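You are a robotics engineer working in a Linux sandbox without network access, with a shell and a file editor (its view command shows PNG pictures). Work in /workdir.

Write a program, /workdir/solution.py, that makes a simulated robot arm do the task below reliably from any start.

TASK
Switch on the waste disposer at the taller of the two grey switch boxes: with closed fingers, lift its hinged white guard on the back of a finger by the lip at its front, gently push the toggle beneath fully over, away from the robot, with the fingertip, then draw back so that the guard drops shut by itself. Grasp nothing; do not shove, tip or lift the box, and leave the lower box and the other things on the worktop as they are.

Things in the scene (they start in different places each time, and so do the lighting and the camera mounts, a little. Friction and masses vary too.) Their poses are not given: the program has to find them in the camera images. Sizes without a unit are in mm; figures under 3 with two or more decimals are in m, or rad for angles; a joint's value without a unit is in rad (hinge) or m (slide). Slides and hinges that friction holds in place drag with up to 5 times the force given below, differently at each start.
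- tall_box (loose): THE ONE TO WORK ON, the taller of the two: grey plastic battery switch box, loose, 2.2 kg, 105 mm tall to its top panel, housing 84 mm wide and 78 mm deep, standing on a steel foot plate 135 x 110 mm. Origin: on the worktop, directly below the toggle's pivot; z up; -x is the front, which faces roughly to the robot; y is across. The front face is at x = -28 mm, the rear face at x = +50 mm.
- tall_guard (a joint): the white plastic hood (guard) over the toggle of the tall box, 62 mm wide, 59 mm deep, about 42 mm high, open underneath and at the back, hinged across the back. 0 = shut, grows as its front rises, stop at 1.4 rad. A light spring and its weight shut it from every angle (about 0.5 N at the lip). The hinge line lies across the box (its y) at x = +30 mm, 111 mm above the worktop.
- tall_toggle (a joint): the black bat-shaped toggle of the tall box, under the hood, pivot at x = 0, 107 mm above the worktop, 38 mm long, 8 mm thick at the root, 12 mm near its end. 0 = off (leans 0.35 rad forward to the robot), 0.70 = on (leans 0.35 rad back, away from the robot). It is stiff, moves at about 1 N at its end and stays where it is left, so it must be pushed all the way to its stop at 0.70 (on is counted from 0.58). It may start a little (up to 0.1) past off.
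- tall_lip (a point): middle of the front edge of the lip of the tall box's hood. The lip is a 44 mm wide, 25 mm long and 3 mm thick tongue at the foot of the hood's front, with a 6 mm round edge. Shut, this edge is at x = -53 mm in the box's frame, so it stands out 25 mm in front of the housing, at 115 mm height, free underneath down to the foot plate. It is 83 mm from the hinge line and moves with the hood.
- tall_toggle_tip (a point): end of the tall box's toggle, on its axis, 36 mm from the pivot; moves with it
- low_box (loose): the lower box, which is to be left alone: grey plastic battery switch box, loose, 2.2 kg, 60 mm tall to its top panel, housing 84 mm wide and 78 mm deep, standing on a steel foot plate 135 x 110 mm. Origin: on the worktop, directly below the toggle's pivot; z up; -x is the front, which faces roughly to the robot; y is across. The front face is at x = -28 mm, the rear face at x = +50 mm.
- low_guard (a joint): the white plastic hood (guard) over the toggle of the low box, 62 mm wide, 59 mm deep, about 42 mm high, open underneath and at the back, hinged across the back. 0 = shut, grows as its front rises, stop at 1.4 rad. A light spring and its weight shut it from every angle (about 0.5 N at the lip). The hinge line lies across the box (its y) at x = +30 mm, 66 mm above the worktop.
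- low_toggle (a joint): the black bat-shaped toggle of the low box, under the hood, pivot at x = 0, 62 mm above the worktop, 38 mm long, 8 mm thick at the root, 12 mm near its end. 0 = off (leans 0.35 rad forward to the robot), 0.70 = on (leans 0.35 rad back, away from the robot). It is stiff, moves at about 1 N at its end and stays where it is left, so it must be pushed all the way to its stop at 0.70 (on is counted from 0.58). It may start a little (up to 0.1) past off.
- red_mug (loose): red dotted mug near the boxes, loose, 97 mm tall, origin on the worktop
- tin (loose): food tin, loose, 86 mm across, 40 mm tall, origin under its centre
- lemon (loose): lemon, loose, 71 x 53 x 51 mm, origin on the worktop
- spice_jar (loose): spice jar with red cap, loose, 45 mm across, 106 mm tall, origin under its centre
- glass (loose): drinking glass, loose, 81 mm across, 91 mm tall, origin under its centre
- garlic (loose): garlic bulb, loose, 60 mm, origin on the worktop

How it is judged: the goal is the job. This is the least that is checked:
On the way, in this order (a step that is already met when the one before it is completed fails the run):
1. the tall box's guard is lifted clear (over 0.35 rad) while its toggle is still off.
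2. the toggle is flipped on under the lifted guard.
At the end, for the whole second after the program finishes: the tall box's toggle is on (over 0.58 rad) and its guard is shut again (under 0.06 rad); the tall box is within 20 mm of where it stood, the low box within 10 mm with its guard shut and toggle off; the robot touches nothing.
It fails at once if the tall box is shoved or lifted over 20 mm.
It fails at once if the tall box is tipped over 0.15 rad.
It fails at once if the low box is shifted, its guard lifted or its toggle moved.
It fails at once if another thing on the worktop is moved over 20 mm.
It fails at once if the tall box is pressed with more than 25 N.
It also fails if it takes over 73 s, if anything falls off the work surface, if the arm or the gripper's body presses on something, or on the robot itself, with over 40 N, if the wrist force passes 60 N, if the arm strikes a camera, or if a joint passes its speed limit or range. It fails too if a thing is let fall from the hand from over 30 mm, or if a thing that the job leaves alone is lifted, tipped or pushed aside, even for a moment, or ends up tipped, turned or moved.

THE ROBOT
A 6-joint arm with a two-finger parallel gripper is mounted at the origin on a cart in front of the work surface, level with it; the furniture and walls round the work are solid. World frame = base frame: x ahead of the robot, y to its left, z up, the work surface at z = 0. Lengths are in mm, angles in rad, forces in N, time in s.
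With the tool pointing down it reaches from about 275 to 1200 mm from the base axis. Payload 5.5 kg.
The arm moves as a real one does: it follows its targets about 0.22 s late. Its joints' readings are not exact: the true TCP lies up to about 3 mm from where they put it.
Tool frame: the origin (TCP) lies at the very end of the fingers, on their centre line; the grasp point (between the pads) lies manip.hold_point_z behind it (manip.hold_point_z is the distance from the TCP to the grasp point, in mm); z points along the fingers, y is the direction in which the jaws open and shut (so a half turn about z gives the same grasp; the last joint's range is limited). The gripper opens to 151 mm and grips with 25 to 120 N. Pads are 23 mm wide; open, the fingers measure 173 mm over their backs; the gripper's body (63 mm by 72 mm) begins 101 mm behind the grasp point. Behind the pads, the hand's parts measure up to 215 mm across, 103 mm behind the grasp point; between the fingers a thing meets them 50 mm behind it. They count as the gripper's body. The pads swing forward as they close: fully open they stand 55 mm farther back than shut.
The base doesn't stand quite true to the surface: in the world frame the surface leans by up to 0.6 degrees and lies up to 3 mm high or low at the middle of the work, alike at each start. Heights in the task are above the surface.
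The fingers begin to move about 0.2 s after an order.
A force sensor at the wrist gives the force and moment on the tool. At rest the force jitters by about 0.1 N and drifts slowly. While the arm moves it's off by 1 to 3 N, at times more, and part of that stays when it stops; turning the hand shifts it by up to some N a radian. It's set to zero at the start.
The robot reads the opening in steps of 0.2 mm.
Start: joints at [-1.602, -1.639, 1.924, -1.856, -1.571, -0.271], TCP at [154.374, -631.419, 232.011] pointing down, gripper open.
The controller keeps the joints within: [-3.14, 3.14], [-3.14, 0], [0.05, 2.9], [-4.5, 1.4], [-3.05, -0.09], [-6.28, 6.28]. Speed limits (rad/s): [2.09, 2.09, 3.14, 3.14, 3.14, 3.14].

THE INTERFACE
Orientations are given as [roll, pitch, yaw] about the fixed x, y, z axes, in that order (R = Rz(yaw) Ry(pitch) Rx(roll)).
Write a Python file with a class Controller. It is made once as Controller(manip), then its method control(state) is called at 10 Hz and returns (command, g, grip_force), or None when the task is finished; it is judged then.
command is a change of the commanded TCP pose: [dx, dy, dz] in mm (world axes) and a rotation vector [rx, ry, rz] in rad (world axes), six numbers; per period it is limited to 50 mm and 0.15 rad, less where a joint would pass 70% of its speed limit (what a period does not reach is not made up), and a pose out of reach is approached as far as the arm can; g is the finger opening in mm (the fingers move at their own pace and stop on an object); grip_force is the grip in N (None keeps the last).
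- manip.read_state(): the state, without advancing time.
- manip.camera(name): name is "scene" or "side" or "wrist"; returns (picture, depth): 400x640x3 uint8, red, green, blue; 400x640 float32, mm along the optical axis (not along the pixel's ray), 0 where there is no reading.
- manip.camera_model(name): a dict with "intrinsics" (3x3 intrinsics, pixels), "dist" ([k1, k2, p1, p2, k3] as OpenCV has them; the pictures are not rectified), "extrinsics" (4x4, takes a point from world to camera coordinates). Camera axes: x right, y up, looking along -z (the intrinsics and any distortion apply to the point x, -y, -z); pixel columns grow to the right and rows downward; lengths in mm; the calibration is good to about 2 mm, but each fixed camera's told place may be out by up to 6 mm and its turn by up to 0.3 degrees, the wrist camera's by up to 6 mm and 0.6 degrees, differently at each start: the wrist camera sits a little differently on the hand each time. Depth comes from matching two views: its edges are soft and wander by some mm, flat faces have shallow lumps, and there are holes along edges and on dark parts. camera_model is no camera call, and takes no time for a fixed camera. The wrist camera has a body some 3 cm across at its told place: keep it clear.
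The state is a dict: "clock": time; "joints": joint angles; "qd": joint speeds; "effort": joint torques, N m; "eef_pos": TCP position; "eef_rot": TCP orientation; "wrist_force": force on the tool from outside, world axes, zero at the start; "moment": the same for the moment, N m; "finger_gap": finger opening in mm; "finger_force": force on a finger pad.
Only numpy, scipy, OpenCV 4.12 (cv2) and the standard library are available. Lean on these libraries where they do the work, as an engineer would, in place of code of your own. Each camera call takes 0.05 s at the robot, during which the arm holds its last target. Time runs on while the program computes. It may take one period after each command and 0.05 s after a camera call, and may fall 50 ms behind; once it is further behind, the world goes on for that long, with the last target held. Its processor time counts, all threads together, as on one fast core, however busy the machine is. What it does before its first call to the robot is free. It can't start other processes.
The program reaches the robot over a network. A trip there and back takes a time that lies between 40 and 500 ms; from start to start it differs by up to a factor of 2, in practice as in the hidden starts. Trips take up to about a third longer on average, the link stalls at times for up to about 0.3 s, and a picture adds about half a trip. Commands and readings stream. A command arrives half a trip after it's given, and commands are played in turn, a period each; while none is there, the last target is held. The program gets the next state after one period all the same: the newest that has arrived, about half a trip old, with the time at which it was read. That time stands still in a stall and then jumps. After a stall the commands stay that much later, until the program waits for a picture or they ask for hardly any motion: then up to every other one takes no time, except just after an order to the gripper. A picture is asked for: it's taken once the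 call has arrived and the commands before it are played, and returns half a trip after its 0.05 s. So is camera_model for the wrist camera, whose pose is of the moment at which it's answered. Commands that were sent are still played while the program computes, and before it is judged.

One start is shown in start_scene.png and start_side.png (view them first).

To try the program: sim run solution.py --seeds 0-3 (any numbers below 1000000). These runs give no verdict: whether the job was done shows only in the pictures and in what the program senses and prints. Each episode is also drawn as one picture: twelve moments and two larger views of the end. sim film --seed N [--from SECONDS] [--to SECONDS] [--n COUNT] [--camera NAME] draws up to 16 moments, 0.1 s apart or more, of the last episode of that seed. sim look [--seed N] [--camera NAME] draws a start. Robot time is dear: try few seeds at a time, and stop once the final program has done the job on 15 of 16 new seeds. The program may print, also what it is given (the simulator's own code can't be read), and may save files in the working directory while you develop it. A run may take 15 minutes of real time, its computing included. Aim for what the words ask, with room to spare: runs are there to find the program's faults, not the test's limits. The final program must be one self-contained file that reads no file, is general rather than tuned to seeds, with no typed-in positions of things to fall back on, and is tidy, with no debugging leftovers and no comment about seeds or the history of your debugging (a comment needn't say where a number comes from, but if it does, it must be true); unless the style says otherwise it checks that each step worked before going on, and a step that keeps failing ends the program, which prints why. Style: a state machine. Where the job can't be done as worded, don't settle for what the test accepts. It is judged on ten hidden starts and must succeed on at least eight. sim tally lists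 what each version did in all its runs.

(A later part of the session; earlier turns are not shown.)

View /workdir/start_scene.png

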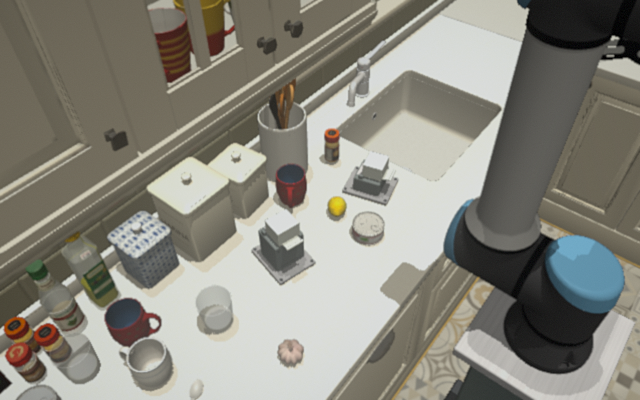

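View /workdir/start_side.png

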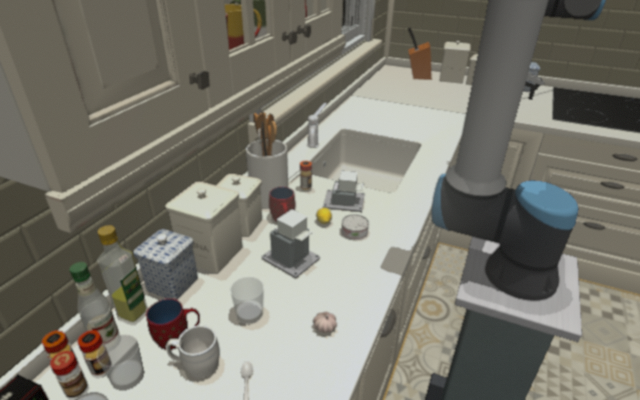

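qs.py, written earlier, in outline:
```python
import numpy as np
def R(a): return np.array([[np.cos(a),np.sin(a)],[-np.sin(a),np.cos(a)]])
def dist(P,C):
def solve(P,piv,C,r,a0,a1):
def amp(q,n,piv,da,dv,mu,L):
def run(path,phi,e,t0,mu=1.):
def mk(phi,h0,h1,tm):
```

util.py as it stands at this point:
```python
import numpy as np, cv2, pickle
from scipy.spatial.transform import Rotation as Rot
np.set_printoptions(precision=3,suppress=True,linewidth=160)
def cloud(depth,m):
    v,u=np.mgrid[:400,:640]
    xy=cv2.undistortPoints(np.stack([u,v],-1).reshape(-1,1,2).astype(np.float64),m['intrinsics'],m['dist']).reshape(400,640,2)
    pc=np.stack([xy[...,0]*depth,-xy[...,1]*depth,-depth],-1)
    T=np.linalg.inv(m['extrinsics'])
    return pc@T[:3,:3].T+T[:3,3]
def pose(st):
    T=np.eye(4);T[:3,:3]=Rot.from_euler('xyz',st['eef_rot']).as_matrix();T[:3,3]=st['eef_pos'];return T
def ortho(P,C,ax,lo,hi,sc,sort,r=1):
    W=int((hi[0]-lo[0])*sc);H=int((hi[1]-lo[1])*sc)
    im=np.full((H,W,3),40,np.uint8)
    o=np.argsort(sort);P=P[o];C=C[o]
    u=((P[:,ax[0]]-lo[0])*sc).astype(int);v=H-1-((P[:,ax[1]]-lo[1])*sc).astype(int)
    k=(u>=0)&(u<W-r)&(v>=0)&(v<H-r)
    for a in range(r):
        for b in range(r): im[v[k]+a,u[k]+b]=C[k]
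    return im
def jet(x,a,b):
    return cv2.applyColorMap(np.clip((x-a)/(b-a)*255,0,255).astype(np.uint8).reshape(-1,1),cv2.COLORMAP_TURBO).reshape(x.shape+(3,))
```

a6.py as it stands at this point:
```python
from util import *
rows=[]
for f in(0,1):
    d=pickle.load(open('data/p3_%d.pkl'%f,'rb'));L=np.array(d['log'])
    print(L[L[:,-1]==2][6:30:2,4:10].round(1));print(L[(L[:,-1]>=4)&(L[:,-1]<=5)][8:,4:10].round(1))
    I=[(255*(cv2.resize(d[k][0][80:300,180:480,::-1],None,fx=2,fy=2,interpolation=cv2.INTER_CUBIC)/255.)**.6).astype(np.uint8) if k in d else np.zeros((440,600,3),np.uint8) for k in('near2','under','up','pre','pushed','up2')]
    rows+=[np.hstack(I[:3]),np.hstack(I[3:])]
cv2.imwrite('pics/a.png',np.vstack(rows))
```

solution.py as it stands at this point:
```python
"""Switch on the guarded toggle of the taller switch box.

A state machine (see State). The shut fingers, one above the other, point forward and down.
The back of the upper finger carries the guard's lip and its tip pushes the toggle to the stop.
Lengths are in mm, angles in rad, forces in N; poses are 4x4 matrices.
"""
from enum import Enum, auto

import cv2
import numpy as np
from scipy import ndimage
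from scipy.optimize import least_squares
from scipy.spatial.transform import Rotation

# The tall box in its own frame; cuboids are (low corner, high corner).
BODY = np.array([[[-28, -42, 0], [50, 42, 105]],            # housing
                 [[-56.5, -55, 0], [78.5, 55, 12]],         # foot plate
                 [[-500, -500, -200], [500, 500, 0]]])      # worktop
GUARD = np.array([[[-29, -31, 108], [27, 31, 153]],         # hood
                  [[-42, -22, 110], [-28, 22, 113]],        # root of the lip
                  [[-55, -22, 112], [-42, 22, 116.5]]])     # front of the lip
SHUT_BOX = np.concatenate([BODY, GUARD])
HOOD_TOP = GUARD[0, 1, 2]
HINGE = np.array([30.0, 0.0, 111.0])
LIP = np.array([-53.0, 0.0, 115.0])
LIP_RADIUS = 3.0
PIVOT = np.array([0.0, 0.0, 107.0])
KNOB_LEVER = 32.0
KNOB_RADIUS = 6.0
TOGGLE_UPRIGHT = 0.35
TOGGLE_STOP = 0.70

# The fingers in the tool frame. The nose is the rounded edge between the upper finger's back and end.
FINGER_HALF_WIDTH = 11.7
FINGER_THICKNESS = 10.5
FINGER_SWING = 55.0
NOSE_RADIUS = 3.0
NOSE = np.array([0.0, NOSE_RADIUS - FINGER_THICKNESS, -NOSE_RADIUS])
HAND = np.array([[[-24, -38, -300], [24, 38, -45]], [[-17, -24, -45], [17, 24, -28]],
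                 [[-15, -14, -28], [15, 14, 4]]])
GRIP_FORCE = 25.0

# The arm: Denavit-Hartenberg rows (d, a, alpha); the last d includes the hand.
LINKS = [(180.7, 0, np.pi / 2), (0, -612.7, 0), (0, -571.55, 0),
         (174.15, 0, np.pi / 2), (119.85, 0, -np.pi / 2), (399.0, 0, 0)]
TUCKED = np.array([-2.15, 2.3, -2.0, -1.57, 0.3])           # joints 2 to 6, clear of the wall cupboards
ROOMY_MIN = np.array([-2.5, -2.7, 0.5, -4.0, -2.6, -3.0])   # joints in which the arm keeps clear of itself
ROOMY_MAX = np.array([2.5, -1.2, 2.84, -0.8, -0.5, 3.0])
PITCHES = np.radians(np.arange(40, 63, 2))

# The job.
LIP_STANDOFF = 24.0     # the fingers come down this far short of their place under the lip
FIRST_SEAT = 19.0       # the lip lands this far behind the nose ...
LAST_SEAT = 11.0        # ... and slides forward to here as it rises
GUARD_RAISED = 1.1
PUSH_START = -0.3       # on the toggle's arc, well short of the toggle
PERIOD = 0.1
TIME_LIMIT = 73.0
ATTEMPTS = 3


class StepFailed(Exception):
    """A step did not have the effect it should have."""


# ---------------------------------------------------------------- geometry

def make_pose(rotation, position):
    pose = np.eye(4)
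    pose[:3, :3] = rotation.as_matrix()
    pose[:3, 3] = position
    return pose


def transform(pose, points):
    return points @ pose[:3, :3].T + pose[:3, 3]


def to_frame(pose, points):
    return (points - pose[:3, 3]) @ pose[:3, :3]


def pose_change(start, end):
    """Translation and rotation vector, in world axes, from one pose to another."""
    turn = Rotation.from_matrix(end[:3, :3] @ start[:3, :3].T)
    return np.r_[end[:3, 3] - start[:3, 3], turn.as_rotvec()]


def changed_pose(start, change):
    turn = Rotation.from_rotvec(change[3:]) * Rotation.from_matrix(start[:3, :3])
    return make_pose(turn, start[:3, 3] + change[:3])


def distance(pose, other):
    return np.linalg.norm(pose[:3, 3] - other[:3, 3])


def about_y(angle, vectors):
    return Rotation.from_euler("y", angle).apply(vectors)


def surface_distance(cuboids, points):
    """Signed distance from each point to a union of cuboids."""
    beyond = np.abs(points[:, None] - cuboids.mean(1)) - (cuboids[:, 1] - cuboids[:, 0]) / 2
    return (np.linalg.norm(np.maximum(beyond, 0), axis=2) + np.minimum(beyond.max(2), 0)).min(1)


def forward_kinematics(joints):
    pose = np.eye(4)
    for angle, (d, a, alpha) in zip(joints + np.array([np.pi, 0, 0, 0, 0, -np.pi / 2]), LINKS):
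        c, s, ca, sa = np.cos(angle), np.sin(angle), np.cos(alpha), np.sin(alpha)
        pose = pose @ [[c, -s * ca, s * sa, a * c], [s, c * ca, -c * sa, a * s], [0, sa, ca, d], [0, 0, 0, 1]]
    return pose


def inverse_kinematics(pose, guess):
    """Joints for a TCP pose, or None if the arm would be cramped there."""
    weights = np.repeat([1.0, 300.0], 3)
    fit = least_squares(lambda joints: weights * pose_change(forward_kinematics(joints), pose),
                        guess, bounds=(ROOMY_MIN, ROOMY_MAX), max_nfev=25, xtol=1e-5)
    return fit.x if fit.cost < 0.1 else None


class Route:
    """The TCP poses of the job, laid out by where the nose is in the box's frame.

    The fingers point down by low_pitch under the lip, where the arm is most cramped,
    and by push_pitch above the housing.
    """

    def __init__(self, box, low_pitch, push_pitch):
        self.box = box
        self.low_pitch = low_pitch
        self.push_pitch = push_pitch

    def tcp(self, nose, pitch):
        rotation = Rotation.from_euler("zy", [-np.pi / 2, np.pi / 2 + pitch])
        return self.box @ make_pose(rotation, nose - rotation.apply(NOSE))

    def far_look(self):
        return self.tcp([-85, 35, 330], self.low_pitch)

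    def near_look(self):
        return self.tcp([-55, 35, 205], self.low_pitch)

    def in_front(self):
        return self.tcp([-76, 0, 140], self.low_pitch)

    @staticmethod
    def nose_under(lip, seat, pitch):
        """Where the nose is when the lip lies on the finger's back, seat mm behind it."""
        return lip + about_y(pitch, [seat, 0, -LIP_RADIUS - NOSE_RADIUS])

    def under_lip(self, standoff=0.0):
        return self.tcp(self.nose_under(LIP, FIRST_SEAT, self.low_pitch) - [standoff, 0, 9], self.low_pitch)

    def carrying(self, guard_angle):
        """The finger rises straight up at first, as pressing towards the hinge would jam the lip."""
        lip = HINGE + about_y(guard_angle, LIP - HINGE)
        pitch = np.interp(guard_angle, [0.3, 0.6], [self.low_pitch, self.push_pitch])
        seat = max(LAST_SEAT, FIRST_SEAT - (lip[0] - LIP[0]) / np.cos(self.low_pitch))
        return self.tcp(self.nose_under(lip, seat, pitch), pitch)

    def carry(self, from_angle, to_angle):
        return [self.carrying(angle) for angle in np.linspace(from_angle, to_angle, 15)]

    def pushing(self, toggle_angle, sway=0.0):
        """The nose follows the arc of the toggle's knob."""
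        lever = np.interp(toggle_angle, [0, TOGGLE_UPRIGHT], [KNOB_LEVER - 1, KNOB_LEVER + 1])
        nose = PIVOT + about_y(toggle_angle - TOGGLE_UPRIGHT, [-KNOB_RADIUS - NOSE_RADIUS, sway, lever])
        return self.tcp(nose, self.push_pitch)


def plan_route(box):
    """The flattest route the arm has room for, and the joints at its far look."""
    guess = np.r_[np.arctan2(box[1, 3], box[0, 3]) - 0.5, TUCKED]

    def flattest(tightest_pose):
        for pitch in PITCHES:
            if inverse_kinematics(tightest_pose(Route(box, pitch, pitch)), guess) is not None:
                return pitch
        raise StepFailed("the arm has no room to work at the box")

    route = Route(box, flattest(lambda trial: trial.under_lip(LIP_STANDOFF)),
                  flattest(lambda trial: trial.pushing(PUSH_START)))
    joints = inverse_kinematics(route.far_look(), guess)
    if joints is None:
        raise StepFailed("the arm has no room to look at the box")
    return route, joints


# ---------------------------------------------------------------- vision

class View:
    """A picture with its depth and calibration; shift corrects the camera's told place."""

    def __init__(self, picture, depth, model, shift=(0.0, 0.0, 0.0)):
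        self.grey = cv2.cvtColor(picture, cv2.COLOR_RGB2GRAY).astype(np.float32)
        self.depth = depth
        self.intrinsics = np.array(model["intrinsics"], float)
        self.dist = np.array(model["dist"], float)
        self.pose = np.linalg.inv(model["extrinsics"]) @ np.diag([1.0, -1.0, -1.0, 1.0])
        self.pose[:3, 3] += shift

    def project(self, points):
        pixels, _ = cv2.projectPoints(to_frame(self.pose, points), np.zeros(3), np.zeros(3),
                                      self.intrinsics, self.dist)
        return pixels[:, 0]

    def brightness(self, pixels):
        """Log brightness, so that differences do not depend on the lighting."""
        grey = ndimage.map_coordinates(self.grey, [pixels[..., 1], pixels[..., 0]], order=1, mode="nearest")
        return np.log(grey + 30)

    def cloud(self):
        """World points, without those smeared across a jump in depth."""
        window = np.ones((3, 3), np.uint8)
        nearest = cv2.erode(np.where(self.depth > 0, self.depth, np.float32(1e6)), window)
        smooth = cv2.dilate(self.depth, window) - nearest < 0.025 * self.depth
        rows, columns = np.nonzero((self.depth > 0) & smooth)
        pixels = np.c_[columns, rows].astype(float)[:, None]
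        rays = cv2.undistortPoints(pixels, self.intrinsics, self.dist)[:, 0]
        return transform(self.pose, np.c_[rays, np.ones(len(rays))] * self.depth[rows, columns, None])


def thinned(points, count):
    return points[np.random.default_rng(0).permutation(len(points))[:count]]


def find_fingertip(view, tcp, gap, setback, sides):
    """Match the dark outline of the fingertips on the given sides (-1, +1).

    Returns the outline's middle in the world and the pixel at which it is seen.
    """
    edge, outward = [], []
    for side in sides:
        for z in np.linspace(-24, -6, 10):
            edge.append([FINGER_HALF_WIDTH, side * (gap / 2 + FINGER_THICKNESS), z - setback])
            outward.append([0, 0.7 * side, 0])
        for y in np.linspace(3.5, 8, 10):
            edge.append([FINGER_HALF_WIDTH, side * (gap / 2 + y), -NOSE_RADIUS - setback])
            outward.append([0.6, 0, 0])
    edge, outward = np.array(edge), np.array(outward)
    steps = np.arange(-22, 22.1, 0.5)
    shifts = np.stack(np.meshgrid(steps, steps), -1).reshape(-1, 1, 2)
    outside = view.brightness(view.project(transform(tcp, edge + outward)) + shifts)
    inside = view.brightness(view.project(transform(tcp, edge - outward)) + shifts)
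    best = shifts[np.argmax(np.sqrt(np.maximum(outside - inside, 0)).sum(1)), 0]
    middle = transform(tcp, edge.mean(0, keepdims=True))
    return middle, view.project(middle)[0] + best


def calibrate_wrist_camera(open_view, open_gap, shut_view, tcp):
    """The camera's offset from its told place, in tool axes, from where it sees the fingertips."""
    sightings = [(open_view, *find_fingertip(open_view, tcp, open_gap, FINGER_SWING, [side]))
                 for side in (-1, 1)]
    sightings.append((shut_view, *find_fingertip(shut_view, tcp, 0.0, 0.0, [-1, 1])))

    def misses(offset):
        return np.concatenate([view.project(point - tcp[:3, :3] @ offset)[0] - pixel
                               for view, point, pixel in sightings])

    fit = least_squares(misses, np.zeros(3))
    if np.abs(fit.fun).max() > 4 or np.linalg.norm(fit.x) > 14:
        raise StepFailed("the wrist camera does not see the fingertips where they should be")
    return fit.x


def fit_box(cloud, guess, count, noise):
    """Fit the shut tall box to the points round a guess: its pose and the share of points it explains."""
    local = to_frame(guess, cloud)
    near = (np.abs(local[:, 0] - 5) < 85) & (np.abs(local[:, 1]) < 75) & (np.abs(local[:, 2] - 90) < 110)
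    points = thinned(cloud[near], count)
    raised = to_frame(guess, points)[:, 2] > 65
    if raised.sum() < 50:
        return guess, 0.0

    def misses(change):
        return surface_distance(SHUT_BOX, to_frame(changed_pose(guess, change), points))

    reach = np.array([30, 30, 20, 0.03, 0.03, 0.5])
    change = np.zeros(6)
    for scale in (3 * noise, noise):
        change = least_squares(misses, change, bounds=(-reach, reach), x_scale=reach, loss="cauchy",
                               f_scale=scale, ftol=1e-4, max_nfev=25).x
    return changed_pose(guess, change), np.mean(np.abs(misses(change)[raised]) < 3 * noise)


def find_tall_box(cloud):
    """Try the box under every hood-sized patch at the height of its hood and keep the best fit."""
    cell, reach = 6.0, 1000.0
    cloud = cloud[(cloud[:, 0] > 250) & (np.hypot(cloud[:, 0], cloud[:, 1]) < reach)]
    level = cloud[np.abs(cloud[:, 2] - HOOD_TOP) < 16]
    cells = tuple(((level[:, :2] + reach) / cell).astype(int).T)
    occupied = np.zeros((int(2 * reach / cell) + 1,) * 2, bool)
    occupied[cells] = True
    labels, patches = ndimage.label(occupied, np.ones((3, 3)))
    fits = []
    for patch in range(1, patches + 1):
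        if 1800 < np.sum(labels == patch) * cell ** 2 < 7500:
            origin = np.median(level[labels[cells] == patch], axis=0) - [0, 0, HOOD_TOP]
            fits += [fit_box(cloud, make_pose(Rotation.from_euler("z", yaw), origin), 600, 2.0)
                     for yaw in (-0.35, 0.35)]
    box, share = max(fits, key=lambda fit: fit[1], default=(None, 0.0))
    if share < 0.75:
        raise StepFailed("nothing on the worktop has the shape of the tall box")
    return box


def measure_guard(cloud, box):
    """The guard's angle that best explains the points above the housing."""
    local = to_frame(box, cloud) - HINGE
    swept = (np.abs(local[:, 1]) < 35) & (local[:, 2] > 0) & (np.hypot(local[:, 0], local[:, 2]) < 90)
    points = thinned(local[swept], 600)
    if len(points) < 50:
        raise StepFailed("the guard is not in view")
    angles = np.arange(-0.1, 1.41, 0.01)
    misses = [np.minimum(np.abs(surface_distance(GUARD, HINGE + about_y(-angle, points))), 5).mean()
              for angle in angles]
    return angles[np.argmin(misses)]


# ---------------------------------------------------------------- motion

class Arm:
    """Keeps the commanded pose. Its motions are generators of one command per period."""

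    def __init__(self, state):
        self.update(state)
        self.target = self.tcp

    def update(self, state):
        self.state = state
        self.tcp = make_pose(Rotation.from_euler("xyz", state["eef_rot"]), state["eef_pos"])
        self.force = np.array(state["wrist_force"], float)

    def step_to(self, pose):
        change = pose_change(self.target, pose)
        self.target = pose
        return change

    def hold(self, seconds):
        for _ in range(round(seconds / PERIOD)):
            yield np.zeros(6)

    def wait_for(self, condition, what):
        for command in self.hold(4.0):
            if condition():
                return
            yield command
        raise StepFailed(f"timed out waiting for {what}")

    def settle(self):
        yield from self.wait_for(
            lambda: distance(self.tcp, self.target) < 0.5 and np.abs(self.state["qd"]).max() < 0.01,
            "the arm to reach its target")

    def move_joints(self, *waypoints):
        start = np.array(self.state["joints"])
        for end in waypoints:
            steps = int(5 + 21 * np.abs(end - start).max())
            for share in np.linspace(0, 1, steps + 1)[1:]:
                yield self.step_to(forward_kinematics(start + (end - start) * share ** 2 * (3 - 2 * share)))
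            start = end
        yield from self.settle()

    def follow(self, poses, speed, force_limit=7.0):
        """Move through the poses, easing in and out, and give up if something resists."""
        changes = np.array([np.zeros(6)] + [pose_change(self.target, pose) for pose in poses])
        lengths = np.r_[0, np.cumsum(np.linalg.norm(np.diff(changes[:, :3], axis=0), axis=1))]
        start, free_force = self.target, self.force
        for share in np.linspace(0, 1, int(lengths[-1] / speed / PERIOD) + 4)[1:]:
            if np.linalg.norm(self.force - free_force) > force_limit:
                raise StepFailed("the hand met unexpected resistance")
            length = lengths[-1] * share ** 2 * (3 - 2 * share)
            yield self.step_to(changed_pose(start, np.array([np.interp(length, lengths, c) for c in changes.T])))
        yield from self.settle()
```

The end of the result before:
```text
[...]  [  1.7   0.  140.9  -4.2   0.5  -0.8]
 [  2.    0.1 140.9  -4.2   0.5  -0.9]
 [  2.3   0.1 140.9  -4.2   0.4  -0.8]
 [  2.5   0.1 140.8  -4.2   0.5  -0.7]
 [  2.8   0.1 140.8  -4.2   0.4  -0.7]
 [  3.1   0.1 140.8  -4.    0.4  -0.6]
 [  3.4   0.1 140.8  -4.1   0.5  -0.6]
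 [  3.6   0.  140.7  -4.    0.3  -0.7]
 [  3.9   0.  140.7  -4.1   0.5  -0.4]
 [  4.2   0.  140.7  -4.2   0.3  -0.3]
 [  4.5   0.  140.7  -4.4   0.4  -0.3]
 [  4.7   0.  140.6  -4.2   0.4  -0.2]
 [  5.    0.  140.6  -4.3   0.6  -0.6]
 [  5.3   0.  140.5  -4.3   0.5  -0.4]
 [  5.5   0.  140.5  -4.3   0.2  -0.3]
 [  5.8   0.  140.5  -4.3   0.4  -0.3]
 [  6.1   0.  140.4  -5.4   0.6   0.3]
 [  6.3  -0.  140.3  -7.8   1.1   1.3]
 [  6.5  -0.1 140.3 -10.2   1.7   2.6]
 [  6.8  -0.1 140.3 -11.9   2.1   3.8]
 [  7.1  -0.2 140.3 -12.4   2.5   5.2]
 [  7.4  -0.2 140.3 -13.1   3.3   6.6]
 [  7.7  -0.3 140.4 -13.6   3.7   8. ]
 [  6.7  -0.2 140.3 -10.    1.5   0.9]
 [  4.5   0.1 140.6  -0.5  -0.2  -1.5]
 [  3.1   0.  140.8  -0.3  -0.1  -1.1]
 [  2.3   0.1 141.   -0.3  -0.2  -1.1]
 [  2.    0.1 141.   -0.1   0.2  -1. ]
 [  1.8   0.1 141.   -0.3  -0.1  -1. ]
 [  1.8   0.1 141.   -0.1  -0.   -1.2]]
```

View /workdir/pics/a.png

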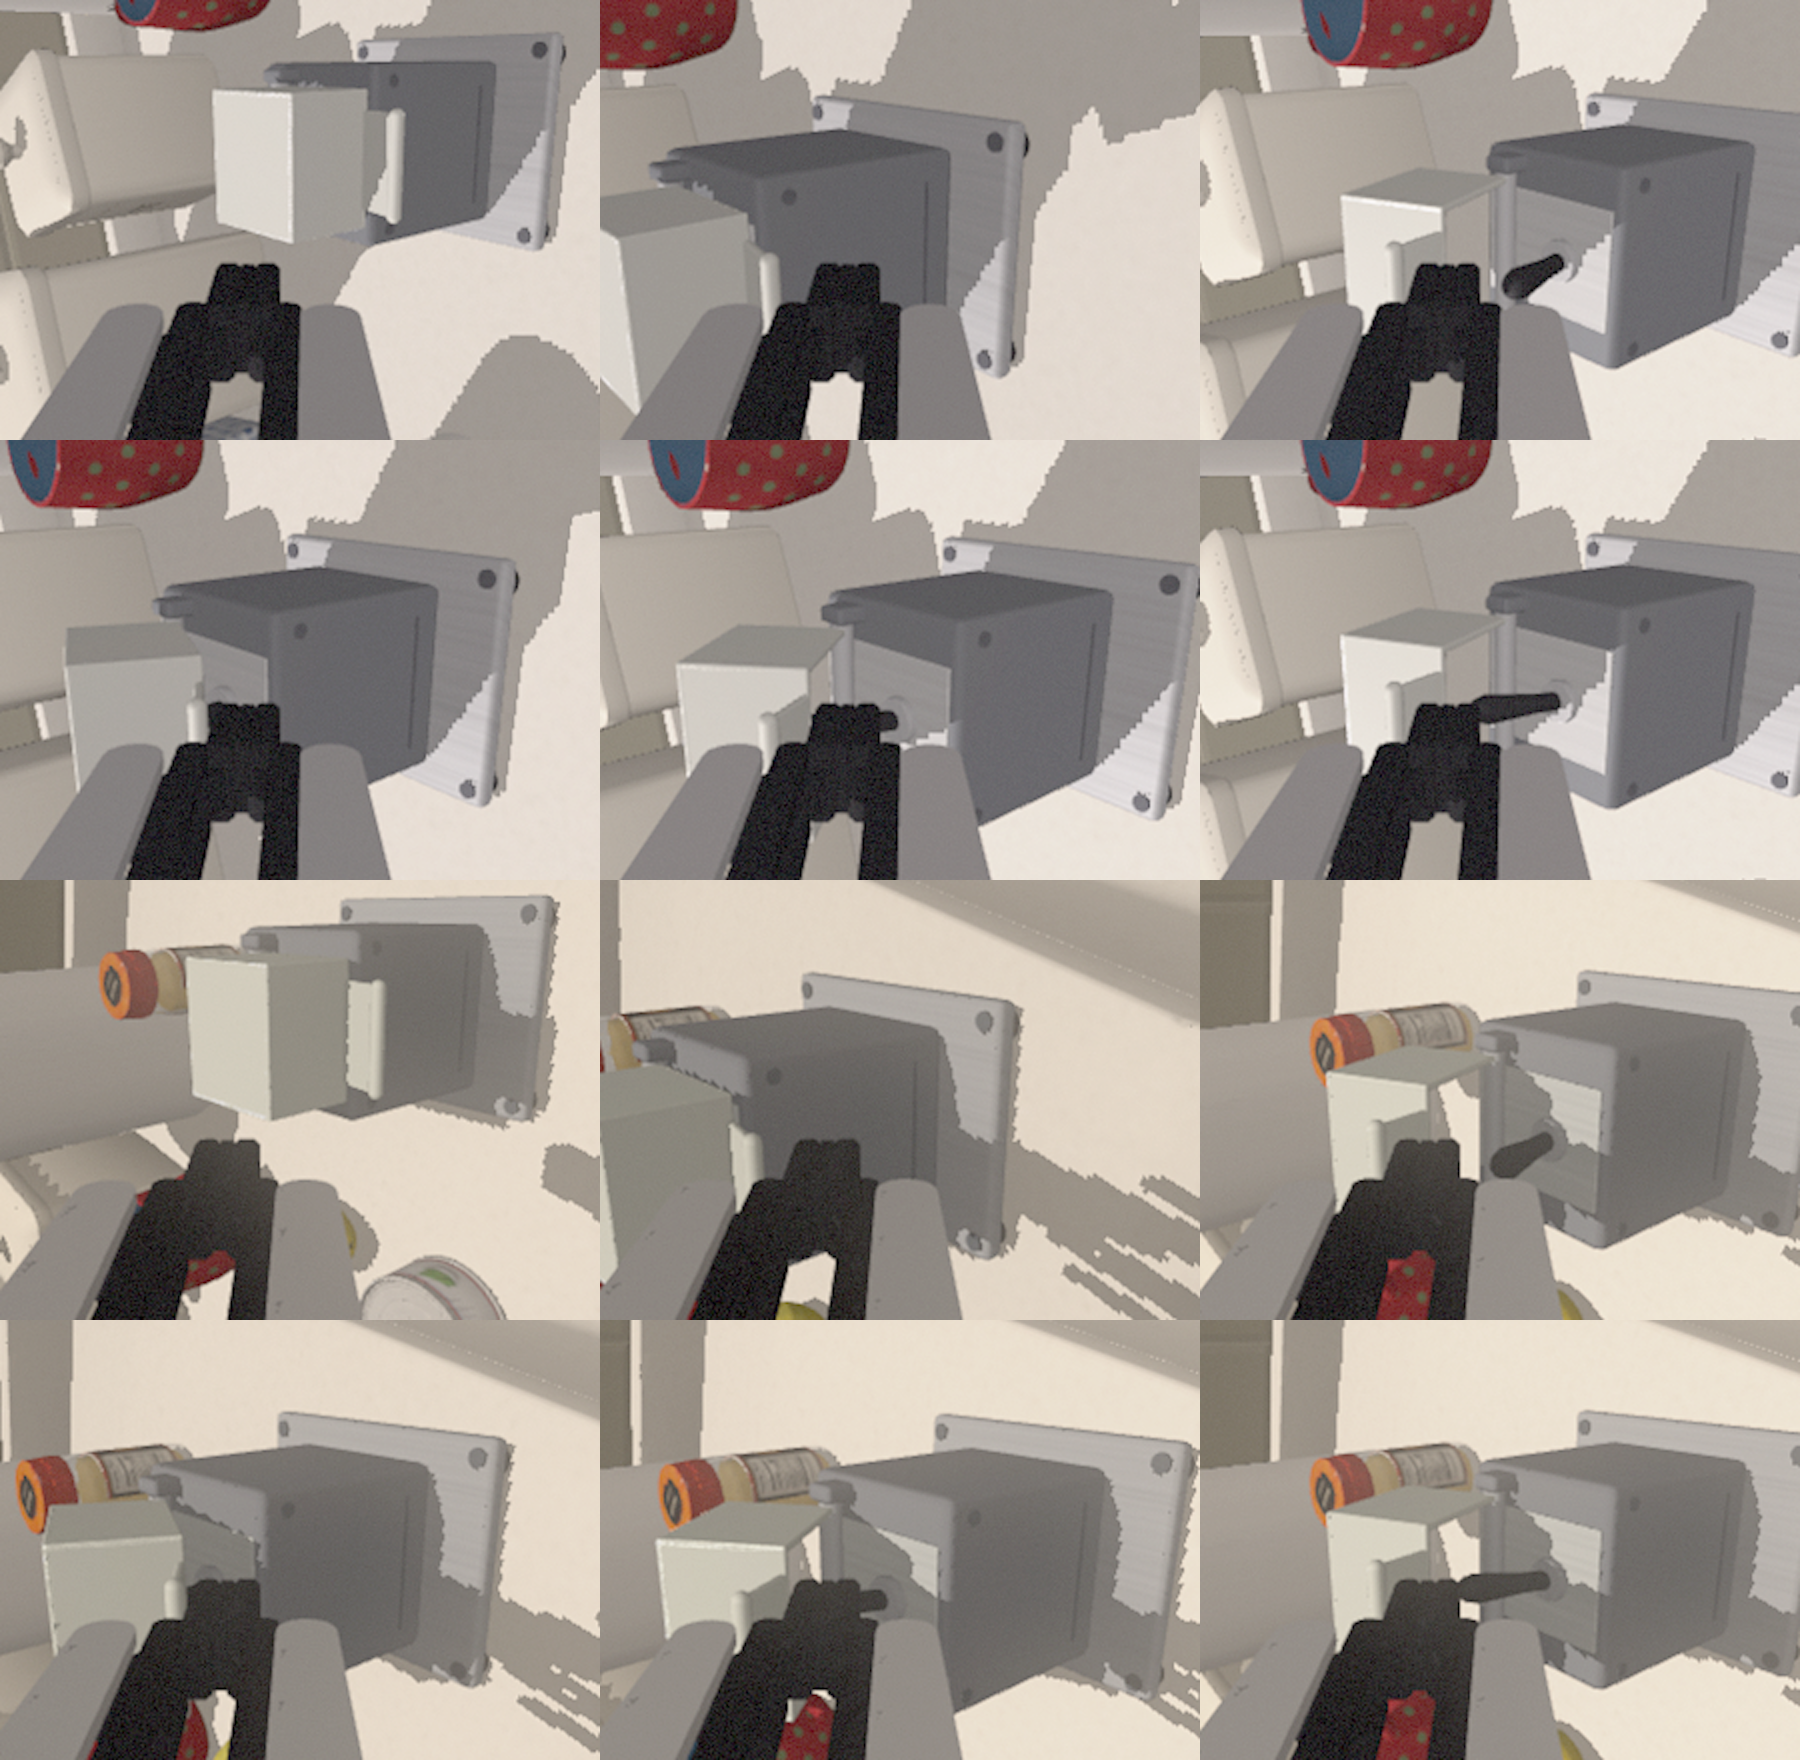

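```bash
cd /workdir; cat > qs3.py <<'E'
import qs
from qs import *
G=np.vstack([[[-53,115]],np.linspace([-52,115],[-28,110],80)])-H;GR=np.r_[3,[1.5]*80]
ts=np.arange(-.4,.72,.02)
for ph in(40,44,48):
  for e in[(0,0),(1.5,-1),(-1.5,1)]:
    phi=np.radians(ph);ga=None;bad=[]
    for t in ts:
        N=PV+R(t-.35)@[-9,np.interp(t,[0,.35],[33,34.5])]+R(phi)@e
        g,q,n,_=solve(poly@R(phi).T+N,H,G,GR,np.arctan2((N-H)[1],-(N-H)[0]),1.6)
        if ga is not None and amp(q,n,H,g-ga,N-N0,1.,83)>5:bad.append(t)
        ga=g;N0=N
    print(ph,e,np.array(bad))
E
python3 qs3.py
python3 - <<'E'
s=open('solution.py').read()
def rep(a,b):
    global s
    assert s.count(a)==1,a
    s=s.replace(a,b)
rep("FINGER_SWING = 55.0\n","OPEN_SETBACK = 52.0     # how far behind the TCP the wrist camera sees the open fingers end\n")
rep("open_gap, FINGER_SWING,","open_gap, OPEN_SETBACK,")
rep("""PUSH_START = -0.3       # on the toggle's arc, well short of the toggle
PERIOD = 0.1
TIME_LIMIT = 73.0
""","""GUARD_CLEAR = 0.8       # the least the camera must see of that
GUARD_RELEASE = 0.25    # the finger slides out from under the lip at this angle
GUARD_SHUT = 0.045
PUSH_START = -0.3       # places of the nose, as angles on the toggle's arc
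SWAY_FADE = (0.18, 0.28)
DRAG_SPAN = (0.33, 0.5)
CREEP_START = TOGGLE_STOP - 0.06
PUSH_END = TOGGLE_STOP + 0.13
SWAY = 2.5
SWAY_PERIOD = 0.8
STOP_FORCE = 1.0        # a rise over the toggle's own drag that shows its stop
PUSH_FORCE_LIMIT = 10.0

PERIOD = 0.1
LAST_RETRY_TIME = 45.0
""")
rep("""        return self.tcp(self.nose_under(lip, seat, pitch), pitch)
""","""        aside = np.interp(guard_angle, [0.6, GUARD_RAISED], [0, 8])     # uncovers the toggle for the camera
        return self.tcp(self.nose_under(lip, seat, pitch) + [0, aside, 0], pitch)
""")
rep("[KNOB_LEVER - 1, KNOB_LEVER + 1]","[KNOB_LEVER + 1, KNOB_LEVER + 2.5]")
rep("""        return self.tcp(nose, self.push_pitch)
""",'''        return self.tcp(nose, self.push_pitch)

    def nose(self, tcp):
        return to_frame(self.box, transform(tcp, NOSE))

    def pushed_angle(self, tcp):
        """How far along the toggle's arc the nose is."""
        x, _, z = self.nose(tcp) - PIVOT
        return TOGGLE_UPRIGHT + np.arctan2(x, z) + np.arcsin((KNOB_RADIUS + NOSE_RADIUS) / np.hypot(x, z))

    def drawn_back(self, tcp):
        """The same pose, moved level towards the robot until the fingers are clear of the lip."""
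        pose = tcp.copy()
        pose[:3, 3] -= self.box[:3, 0] * max(0.0, self.nose(tcp)[0] - CLEAR_OF_LIP)
        return pose
''')
rep("[-76, 0, 140]","[CLEAR_OF_LIP, 0, 140]")
rep("LIP_STANDOFF = 24.0 ","CLEAR_OF_LIP = -76.0    # x of the nose at which the hand passes in front of the lip\nLIP_STANDOFF = 24.0 ")
a=s.index('class View:');b=s.index('    def project(')
s=s[:a]+'''def camera_pose(model):
    """The camera's told pose, with OpenCV's axes."""
    return np.linalg.inv(model["extrinsics"]) @ np.diag([1.0, -1.0, -1.0, 1.0])


class View:
    """A picture with its depth, its lens and the pose it was taken from."""

    def __init__(self, picture, depth, model, pose):
        self.grey = cv2.cvtColor(picture, cv2.COLOR_RGB2GRAY).astype(np.float32)
        self.depth = depth
        self.intrinsics = np.array(model["intrinsics"], float)
        self.dist = np.array(model["dist"], float)
        self.pose = pose

'''+s[b:]
rep("def cloud(self):","def cloud(self, depth_scale=1.0):")
rep("""        return transform(self.pose, np.c_[rays, np.ones(len(rays))] * self.depth[rows, columns, None])""","""        depths = depth_scale * self.depth[rows, columns, None]
        return transform(self.pose, np.c_[rays, np.ones(len(rays))] * depths)""")
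rep("""    return angles[np.argmin(misses)]
""",'''    return angles[np.argmin(misses)]


def measure_toggle(view, box):
    """The toggle's angle at which its outline best encloses something dark."""
    levers = np.linspace(12, KNOB_LEVER, 8)
    radii = np.interp(levers, [0, KNOB_LEVER], [4, KNOB_RADIUS])
    sight = PIVOT - to_frame(box, view.pose[:3, 3])
    round_end = np.linspace(0, np.pi, 11)[1:-1, None]
    angles = np.arange(-0.15, 0.9, 0.01)
    contrasts = []
    for angle in angles:
        axis = about_y(angle - TOGGLE_UPRIGHT, [0, 0, 1])
        across = unit(np.cross(axis, sight))
        ahead = unit(np.cross(sight, across))
        shaft = PIVOT + np.outer(levers, axis)
        centres = np.r_[shaft, shaft, np.tile(shaft[-1], (len(round_end), 1))]
        rim = np.r_[np.outer(radii, across), np.outer(radii, -across),
                    KNOB_RADIUS * (np.cos(round_end) * across + np.sin(round_end) * ahead)]
        rings = np.concatenate([centres + share * rim for share in (0.5, 0.8, 1.1, 1.4)])
        inside, outside = view.brightness(view.project(transform(box, rings))).reshape(2, -1)
        contrasts.append(outside.mean() - inside.mean())
    if max(contrasts) < 0.15:
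        raise StepFailed("the toggle is not in view")
    return angles[np.argmax(contrasts)]
''')
rep("def about_y(","def unit(vector):\n    return vector / np.linalg.norm(vector)\n\n\ndef about_y(")
s=s[:s.index('class Arm:')]+'''def eased(steps):
    """Shares of a move, one per period, that start and end slowly."""
    share = np.linspace(0, 1, steps + 1)[1:]
    return share ** 2 * (3 - 2 * share)


class Arm:
    """Keeps the commanded pose and opening. Its motions are generators of one command per period."""

    def __init__(self, state):
        self.update(state)
        self.target = self.tcp
        self.opening = OPEN

    def update(self, state):
        self.state = state
        self.tcp = make_pose(Rotation.from_euler("xyz", state["eef_rot"]), state["eef_pos"])
        self.force = np.array(state["wrist_force"], float)

    def step_to(self, pose):
        change = pose_change(self.target, pose)
        self.target = pose
        return change

    @staticmethod
    def hold(seconds):
        for _ in range(round(seconds / PERIOD)):
            yield np.zeros(6)

    def wait_for(self, condition, what):
        for command in self.hold(4.0):
            if condition():
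                return
            yield command
        raise StepFailed(f"timed out waiting for {what}")

    def settle(self):
        yield from self.wait_for(
            lambda: distance(self.tcp, self.target) < 1.0 and np.abs(self.state["qd"]).max() < 0.03,
            "the arm to reach its target")

    def set_opening(self, opening):
        self.opening = opening
        yield from self.wait_for(lambda: abs(self.state["finger_gap"] - opening) < 1.0, "the fingers")

    def move_joints(self, *waypoints):
        start = np.array(self.state["joints"])
        for end in waypoints:
            for share in eased(int(5 + 19 * np.abs(end - start).max())):
                yield self.step_to(forward_kinematics(start + (end - start) * share))
            start = end
        yield from self.settle()

    def follow(self, poses, speed):
        """Send the hand through the poses at a mean speed, and stop if something resists."""
        changes = np.array([np.zeros(6)] + [pose_change(self.target, pose) for pose in poses])
        lengths = np.r_[0, np.cumsum(np.linalg.norm(np.diff(changes * TURN_WEIGHTS, axis=0), axis=1))]
        start, free_force = self.target, self.force
        for share in eased(int(lengths[-1] / speed / PERIOD) + 3):
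            if np.linalg.norm(self.force - free_force) > MOVE_FORCE_LIMIT:
                yield self.step_to(self.tcp)
                raise StepFailed("the hand met unexpected resistance")
            change = np.array([np.interp(share * lengths[-1], lengths, column) for column in changes.T])
            yield self.step_to(changed_pose(start, change))

    def move(self, poses, speed):
        yield from self.follow(poses, speed)
        yield from self.settle()


# ---------------------------------------------------------------- the state machine

class State(Enum):
    CALIBRATE = auto()
    SURVEY = auto()
    TRAVEL = auto()
    LOCATE = auto()
    LIFT_GUARD = auto()
    PUSH_TOGGLE = auto()
    CHECK_TOGGLE = auto()
    DRAW_BACK = auto()
    CHECK_SHUT = auto()
    DONE = auto()


# Where the job is taken up again after a state has failed, if not at that state itself.
RETRY_AT = {State.LIFT_GUARD: State.LOCATE, State.PUSH_TOGGLE: State.LIFT_GUARD,
            State.CHECK_TOGGLE: State.PUSH_TOGGLE, State.DRAW_BACK: State.CHECK_SHUT}


class Controller:
    """Each state is a generator that yields commands and returns the next state or raises StepFailed."""

    def __init__(self, manip):
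        self.manip = manip
        self.arm = Arm(manip.read_state())
        self.handlers = {
            State.CALIBRATE: self.calibrate, State.SURVEY: self.survey, State.TRAVEL: self.travel,
            State.LOCATE: self.locate, State.LIFT_GUARD: self.lift_guard,
            State.PUSH_TOGGLE: self.push_toggle, State.CHECK_TOGGLE: self.check_toggle,
            State.DRAW_BACK: self.draw_back, State.CHECK_SHUT: self.check_shut}
        self.fixed_cameras = cycle(["scene", "side"])
        self.wrist_model = None
        self.mount = None           # the wrist camera's pose in the tool frame
        self.depth_scale = 1.0
        self.route = None
        self.look_joints = None
        self.commands = self.run()

    def control(self, state):
        self.arm.update(state)
        command = next(self.commands, None)
        return None if command is None else (command, self.arm.opening, GRIP_FORCE)

    def report(self, message):
        print(f"{self.arm.state['clock']:5.1f} s  {message}")

    def run(self):
        state, failures = State.CALIBRATE, Counter()
        while state is not State.DONE:
            try:
                state = yield from self.handlers[state]()
            except StepFailed as failure:
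                failures[state] += 1
                self.report(f"{state.name} failed: {failure}")
                state = yield from self.recover(state, failures[state])

    def recover(self, failed, attempts):
        """Choose the state that follows a failure and bring the hand to where it can begin."""
        resume = RETRY_AT.get(failed, failed)
        if attempts >= ATTEMPTS:
            self.report(f"giving up: {failed.name} failed {attempts} times")
            resume = State.DONE
        elif self.arm.state["clock"] > LAST_RETRY_TIME and resume is not State.CHECK_SHUT:
            self.report("giving up: no time is left to try again")
            resume = State.DONE
        yield from self.arm.hold(1.5)
        self.arm.target = self.arm.tcp
        if failed in RETRY_AT and resume is not State.PUSH_TOGGLE:
            try:
                yield from self.arm.move([self.route.drawn_back(self.arm.target)], 40)
            except StepFailed as failure:
                self.report(f"giving up: cannot draw back, {failure}")
                resume = State.DONE
        return resume

    def wrist_view(self):
        picture, depth = self.manip.camera("wrist")
        self.arm.update(self.manip.read_state())
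        return View(picture, depth, self.wrist_model, self.arm.tcp @ self.mount)

    def cloud_without_hand(self, view):
        cloud = view.cloud(self.depth_scale)
        cloud = cloud[np.linalg.norm(cloud - self.route.box[:3, 3], axis=1) < 250]
        return cloud[surface_distance(HAND, to_frame(self.arm.tcp, cloud)) > 0]

    def sight_box(self, cloud):
        box, share = fit_box(cloud, self.route.box, 2500, 1.0)
        if share < 0.85:
            raise StepFailed("the wrist camera does not see the tall box with its guard shut")
        return box

    def calibrate(self):
        """Shut the fingers, and find from their tips how the wrist camera sits on the hand."""
        self.wrist_model = self.manip.camera_model("wrist")
        self.mount = np.linalg.inv(self.arm.tcp) @ camera_pose(self.wrist_model)
        yield from self.arm.set_opening(OPEN)
        open_view, open_gap = self.wrist_view(), self.arm.state["finger_gap"]
        yield from self.arm.set_opening(0.0)
        offset = calibrate_wrist_camera(open_view, open_gap, self.wrist_view(), self.arm.tcp)
        self.mount[:3, 3] += offset
        self.report(f"wrist camera is {offset.round(1)} mm from its told place")
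        return State.SURVEY

    def survey(self):
        """Find the tall box with a fixed camera and plan how to reach it."""
        yield from self.arm.settle()
        name = next(self.fixed_cameras)
        model = self.manip.camera_model(name)
        view = View(*self.manip.camera(name), model, camera_pose(model))
        self.route, self.look_joints = plan_route(find_tall_box(view.cloud()))
        return State.TRAVEL

    def travel(self):
        """Tuck the arm in and swing round to the box."""
        yield from self.arm.move_joints(np.r_[self.arm.state["joints"][0], TUCKED], self.look_joints)
        return State.LOCATE

    def locate(self):
        """Fix the box's pose from close by; the known move between two views gives the depth's scale."""
        route, cameras, sights = self.route, [], []
        for pose in (route.far_look(), route.near_look()):
            yield from self.arm.move([pose], 110)
            view = self.wrist_view()
            route.box = self.sight_box(self.cloud_without_hand(view))
            cameras.append(view.pose)
            sights.append(transform(route.box, np.array([0, 0, HOOD_TOP / 2])) - view.pose[:3, 3])
        scale = self.depth_scale * distance(*cameras) / np.linalg.norm(sights[0] - sights[1])
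        if abs(scale - 1) > 0.03:
            raise StepFailed("two views of the box disagree")
        self.depth_scale = scale
        route.box = self.sight_box(self.cloud_without_hand(view))
        self.report(f"tall box at {route.box[:3, 3].round(1)}, depth scale {scale:.4f}, "
                    f"fingers pitched {route.low_pitch:.2f} to lift and {route.push_pitch:.2f} to push")
        return State.LIFT_GUARD

    def lift_guard(self):
        """Slip under the lip and raise it until the toggle can be seen."""
        route = self.route
        yield from self.arm.follow([route.in_front(), route.under_lip(LIP_STANDOFF)], 90)
        yield from self.arm.move([route.under_lip()], 40)
        yield from self.arm.move(route.carry(0.0, GUARD_RAISED), 38)
        view = self.wrist_view()
        guard = measure_guard(self.cloud_without_hand(view), route.box)
        if guard < GUARD_CLEAR:
            raise StepFailed(f"the guard rose to only {guard:.2f} rad")
        self.report(f"guard lifted to {guard:.2f} rad, toggle seen at {measure_toggle(view, route.box):.2f} rad")
        return State.PUSH_TOGGLE

    def push_toggle(self):
        """Push along the toggle's arc, creeping at the end, until the force shows its stop.

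        Early in the push the lip has to climb the finger's knuckle, where friction would lock it;
        a slight sway along the lip keeps it sliding.
        """
        arm, route = self.arm, self.route
        yield from arm.move(route.carry(GUARD_RAISED, 0.5) + [route.pushing(PUSH_START)], 45)
        free_force, clock = arm.force, None
        angle, phase, drags, rises = PUSH_START, 0.0, [], [0.0, 0.0]
        while angle < PUSH_END and np.linalg.norm(arm.force - free_force) < PUSH_FORCE_LIMIT:
            if arm.state["clock"] != clock:     # hold still while the link is stalled
                clock, reached = arm.state["clock"], route.pushed_angle(arm.tcp)
                resistance = (free_force - arm.force) @ route.box[:3, 0]
                if DRAG_SPAN[0] < reached <= DRAG_SPAN[1]:
                    drags.append(resistance)
                elif reached > DRAG_SPAN[1] and drags:
                    rises.append(resistance - np.median(drags))
                if min(rises[-2:]) > STOP_FORCE:
                    self.report(f"stop felt at {reached:.2f} rad, after a drag of {np.median(drags):.1f} N")
                    yield from self.ease_off()
                    return State.CHECK_TOGGLE
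                speed = np.interp(angle, [*SWAY_FADE, DRAG_SPAN[1], CREEP_START], [3.0, 6.0, 6.0, 0.45])
                angle += speed * PERIOD / KNOB_LEVER
                phase += 2 * np.pi * PERIOD / SWAY_PERIOD
            yield arm.step_to(route.pushing(angle, np.interp(angle, SWAY_FADE, [SWAY, 0]) * np.sin(phase)))
        reached = route.pushed_angle(arm.tcp)
        yield from self.ease_off()
        raise StepFailed("no stop was felt" if angle >= PUSH_END else f"the push jammed at {reached:.2f} rad")

    def ease_off(self):
        """Take the load off the toggle at once."""
        yield self.arm.step_to(self.route.pushing(self.route.pushed_angle(self.arm.tcp) - 0.1))
        yield from self.arm.settle()

    def check_toggle(self):
        """Raise the finger off the toggle, the guard still on it, and see that the toggle is on."""
        yield from self.arm.move(self.route.carry(0.9, GUARD_RAISED), 38)
        toggle = measure_toggle(self.wrist_view(), self.route.box)
        if toggle < TOGGLE_ON:
            raise StepFailed(f"the toggle is seen at only {toggle:.2f} rad")
        self.report(f"toggle seen at {toggle:.2f} rad")
        return State.DRAW_BACK

    def draw_back(self):
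        """Draw back and down, so that the guard slides off the finger and drops only a short way."""
        path = self.route.carry(GUARD_RAISED, GUARD_RELEASE)
        yield from self.arm.follow(path + [self.route.drawn_back(path[-1])], 50)
        return State.CHECK_SHUT

    def check_shut(self):
        """From above, see that the guard is shut and the box has stayed in its place."""
        route = self.route
        yield from self.arm.move([route.in_front(), route.near_look()], 90)
        cloud = self.cloud_without_hand(self.wrist_view())
        box = self.sight_box(cloud)
        guard, shift = measure_guard(cloud, box), distance(box, route.box)
        if guard > GUARD_SHUT or shift > BOX_STAYED:
            raise StepFailed(f"the guard is at {guard:.2f} rad and the box has moved {shift:.1f} mm")
        self.report(f"done: guard at {guard:.2f} rad, box seen {shift:.1f} mm from where it stood")
        return State.DONE
'''
rep("from enum import Enum, auto\n","from collections import Counter\nfrom enum import Enum, auto\nfrom itertools import cycle\n")
rep("GRIP_FORCE = 25.0","OPEN = 151.0\nGRIP_FORCE = 25.0")
rep("TOGGLE_STOP = 0.70","TOGGLE_ON = 0.58\nTOGGLE_STOP = 0.70")
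rep("PUSH_FORCE_LIMIT = 10.0\n","PUSH_FORCE_LIMIT = 10.0\nMOVE_FORCE_LIMIT = 7.0\nBOX_STAYED = 5.0\n")
rep("    weights = np.repeat([1.0, 300.0], 3)\n","")
rep("joints: weights *","joints: TURN_WEIGHTS *")
rep("PITCHES = ","TURN_WEIGHTS = np.repeat([1.0, 300.0], 3)                   # a turn counts as this many mm per rad\nPITCHES = ")
open('solution.py','w').write(s)
E
cat > dev_tail.py <<'E'

import pickle
_C=Controller
class Controller(_C):
    def __init__(s,m): super().__init__(m);s.d={'log':[],'views':[],'msg':[]}
    def wrist_view(s):
        v=super().wrist_view();s.d['views'].append((v.grey.astype(np.uint8),v.depth,s.wrist_model,v.pose,s.arm.tcp));return v
    def report(s,m): super().report(m);s.d['msg'].append(m)
    def control(s,st):
        c=super().control(st);r=s.route
        if r: s.d['log'].append(np.r_[st['clock'],r.nose(s.arm.tcp),s.arm.force@r.box[:3,:3],st['joints']])
        if c is None:
            s.d['box']=r.box;n='data/d_%d_%d.pkl'%tuple(r.box[:2,3]);print(n);pickle.dump(s.d,open(n,'wb'))
        return c
E
cat > a8.py <<'E'
from util import *
import solution as S
for f in(0,1):
    d=pickle.load(open('data/p3_%d.pkl'%f,'rb'))
    for k in('up','up2'):
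        v=d[k];P=S.camera_pose(v[2]);P[:3,3]+=v[3];print(k,S.measure_toggle(S.View(v[0],v[1],v[2],P),d['box']))
E
python3 a8.py
```

```text
40 (0, 0) [-0.38 -0.36 -0.34 -0.32 -0.3  -0.28 -0.26 -0.24 -0.22 -0.2  -0.18 -0.16 -0.14 -0.12 -0.1  -0.08 -0.06 -0.04 -0.02  0.    0.02  0.04  0.06  0.08  0.1   0.12  0.14  0.16
  0.18  0.2   0.22  0.24  0.26  0.28]
40 (1.5, -1) [-0.38 -0.36 -0.34 -0.32 -0.3  -0.28 -0.26 -0.24 -0.22 -0.2  -0.18 -0.16 -0.14 -0.12 -0.1  -0.08 -0.06 -0.04 -0.02  0.    0.02  0.04  0.06  0.08  0.1   0.12  0.14  0.16]
40 (-1.5, 1) [-0.2  -0.18 -0.16 -0.14 -0.12 -0.1  -0.08 -0.06 -0.04 -0.02  0.    0.02  0.04  0.06  0.08  0.1   0.12  0.14  0.16  0.18]
44 (0, 0) [-0.38 -0.36 -0.34 -0.32 -0.3  -0.28 -0.26 -0.24 -0.22 -0.2  -0.18 -0.16 -0.14 -0.12 -0.1  -0.08 -0.06 -0.04 -0.02  0.    0.02  0.04  0.06  0.08  0.1   0.12  0.14  0.16
  0.18  0.2   0.22  0.24]
44 (1.5, -1) [-0.38 -0.36 -0.34 -0.32 -0.3  -0.28 -0.26 -0.24 -0.22 -0.2  -0.18 -0.16 -0.14 -0.12 -0.1  -0.08 -0.06 -0.04 -0.02  0.    0.02  0.04  0.06  0.08]
44 (-1.5, 1) [-0.38 -0.36 -0.34 -0.32 -0.3  -0.28 -0.26 -0.24 -0.22 -0.2  -0.18 -0.16 -0.14 -0.12 -0.1  -0.08 -0.06 -0.04 -0.02  0.    0.02  0.04  0.06  0.08  0.1   0.12  0.14  0.16
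  0.18  0.2   0.22  0.24  0.26  0.28  0.3   0.32  0.34]
48 (0, 0) [-0.38 -0.36 -0.34 -0.32 -0.3  -0.28 -0.26 -0.24 -0.22 -0.2  -0.18 -0.16 -0.14 -0.12 -0.1  -0.08 -0.06 -0.04 -0.02  0.    0.02  0.04  0.06  0.08  0.1   0.12  0.14  0.16]
48 (1.5, -1) [-0.38 -0.36 -0.34 -0.32 -0.3  -0.28 -0.26 -0.24 -0.22 -0.2  -0.18 -0.16 -0.14 -0.12 -0.1  -0.08 -0.06 -0.04 -0.02  0.    0.02  0.04  0.06]
48 (-1.5, 1) [-0.38 -0.36 -0.34 -0.32 -0.3  -0.28 -0.26 -0.24 -0.22 -0.2  -0.18 -0.16 -0.14 -0.12 -0.1  -0.08 -0.06 -0.04 -0.02  0.    0.02  0.04  0.06  0.08  0.1   0.12  0.14  0.16
  0.18  0.2   0.22  0.24  0.26  0.28  0.3 ]
up 0.06000000000000019
up2 0.5400000000000006
up -0.06999999999999992
up2 0.47000000000000053
```

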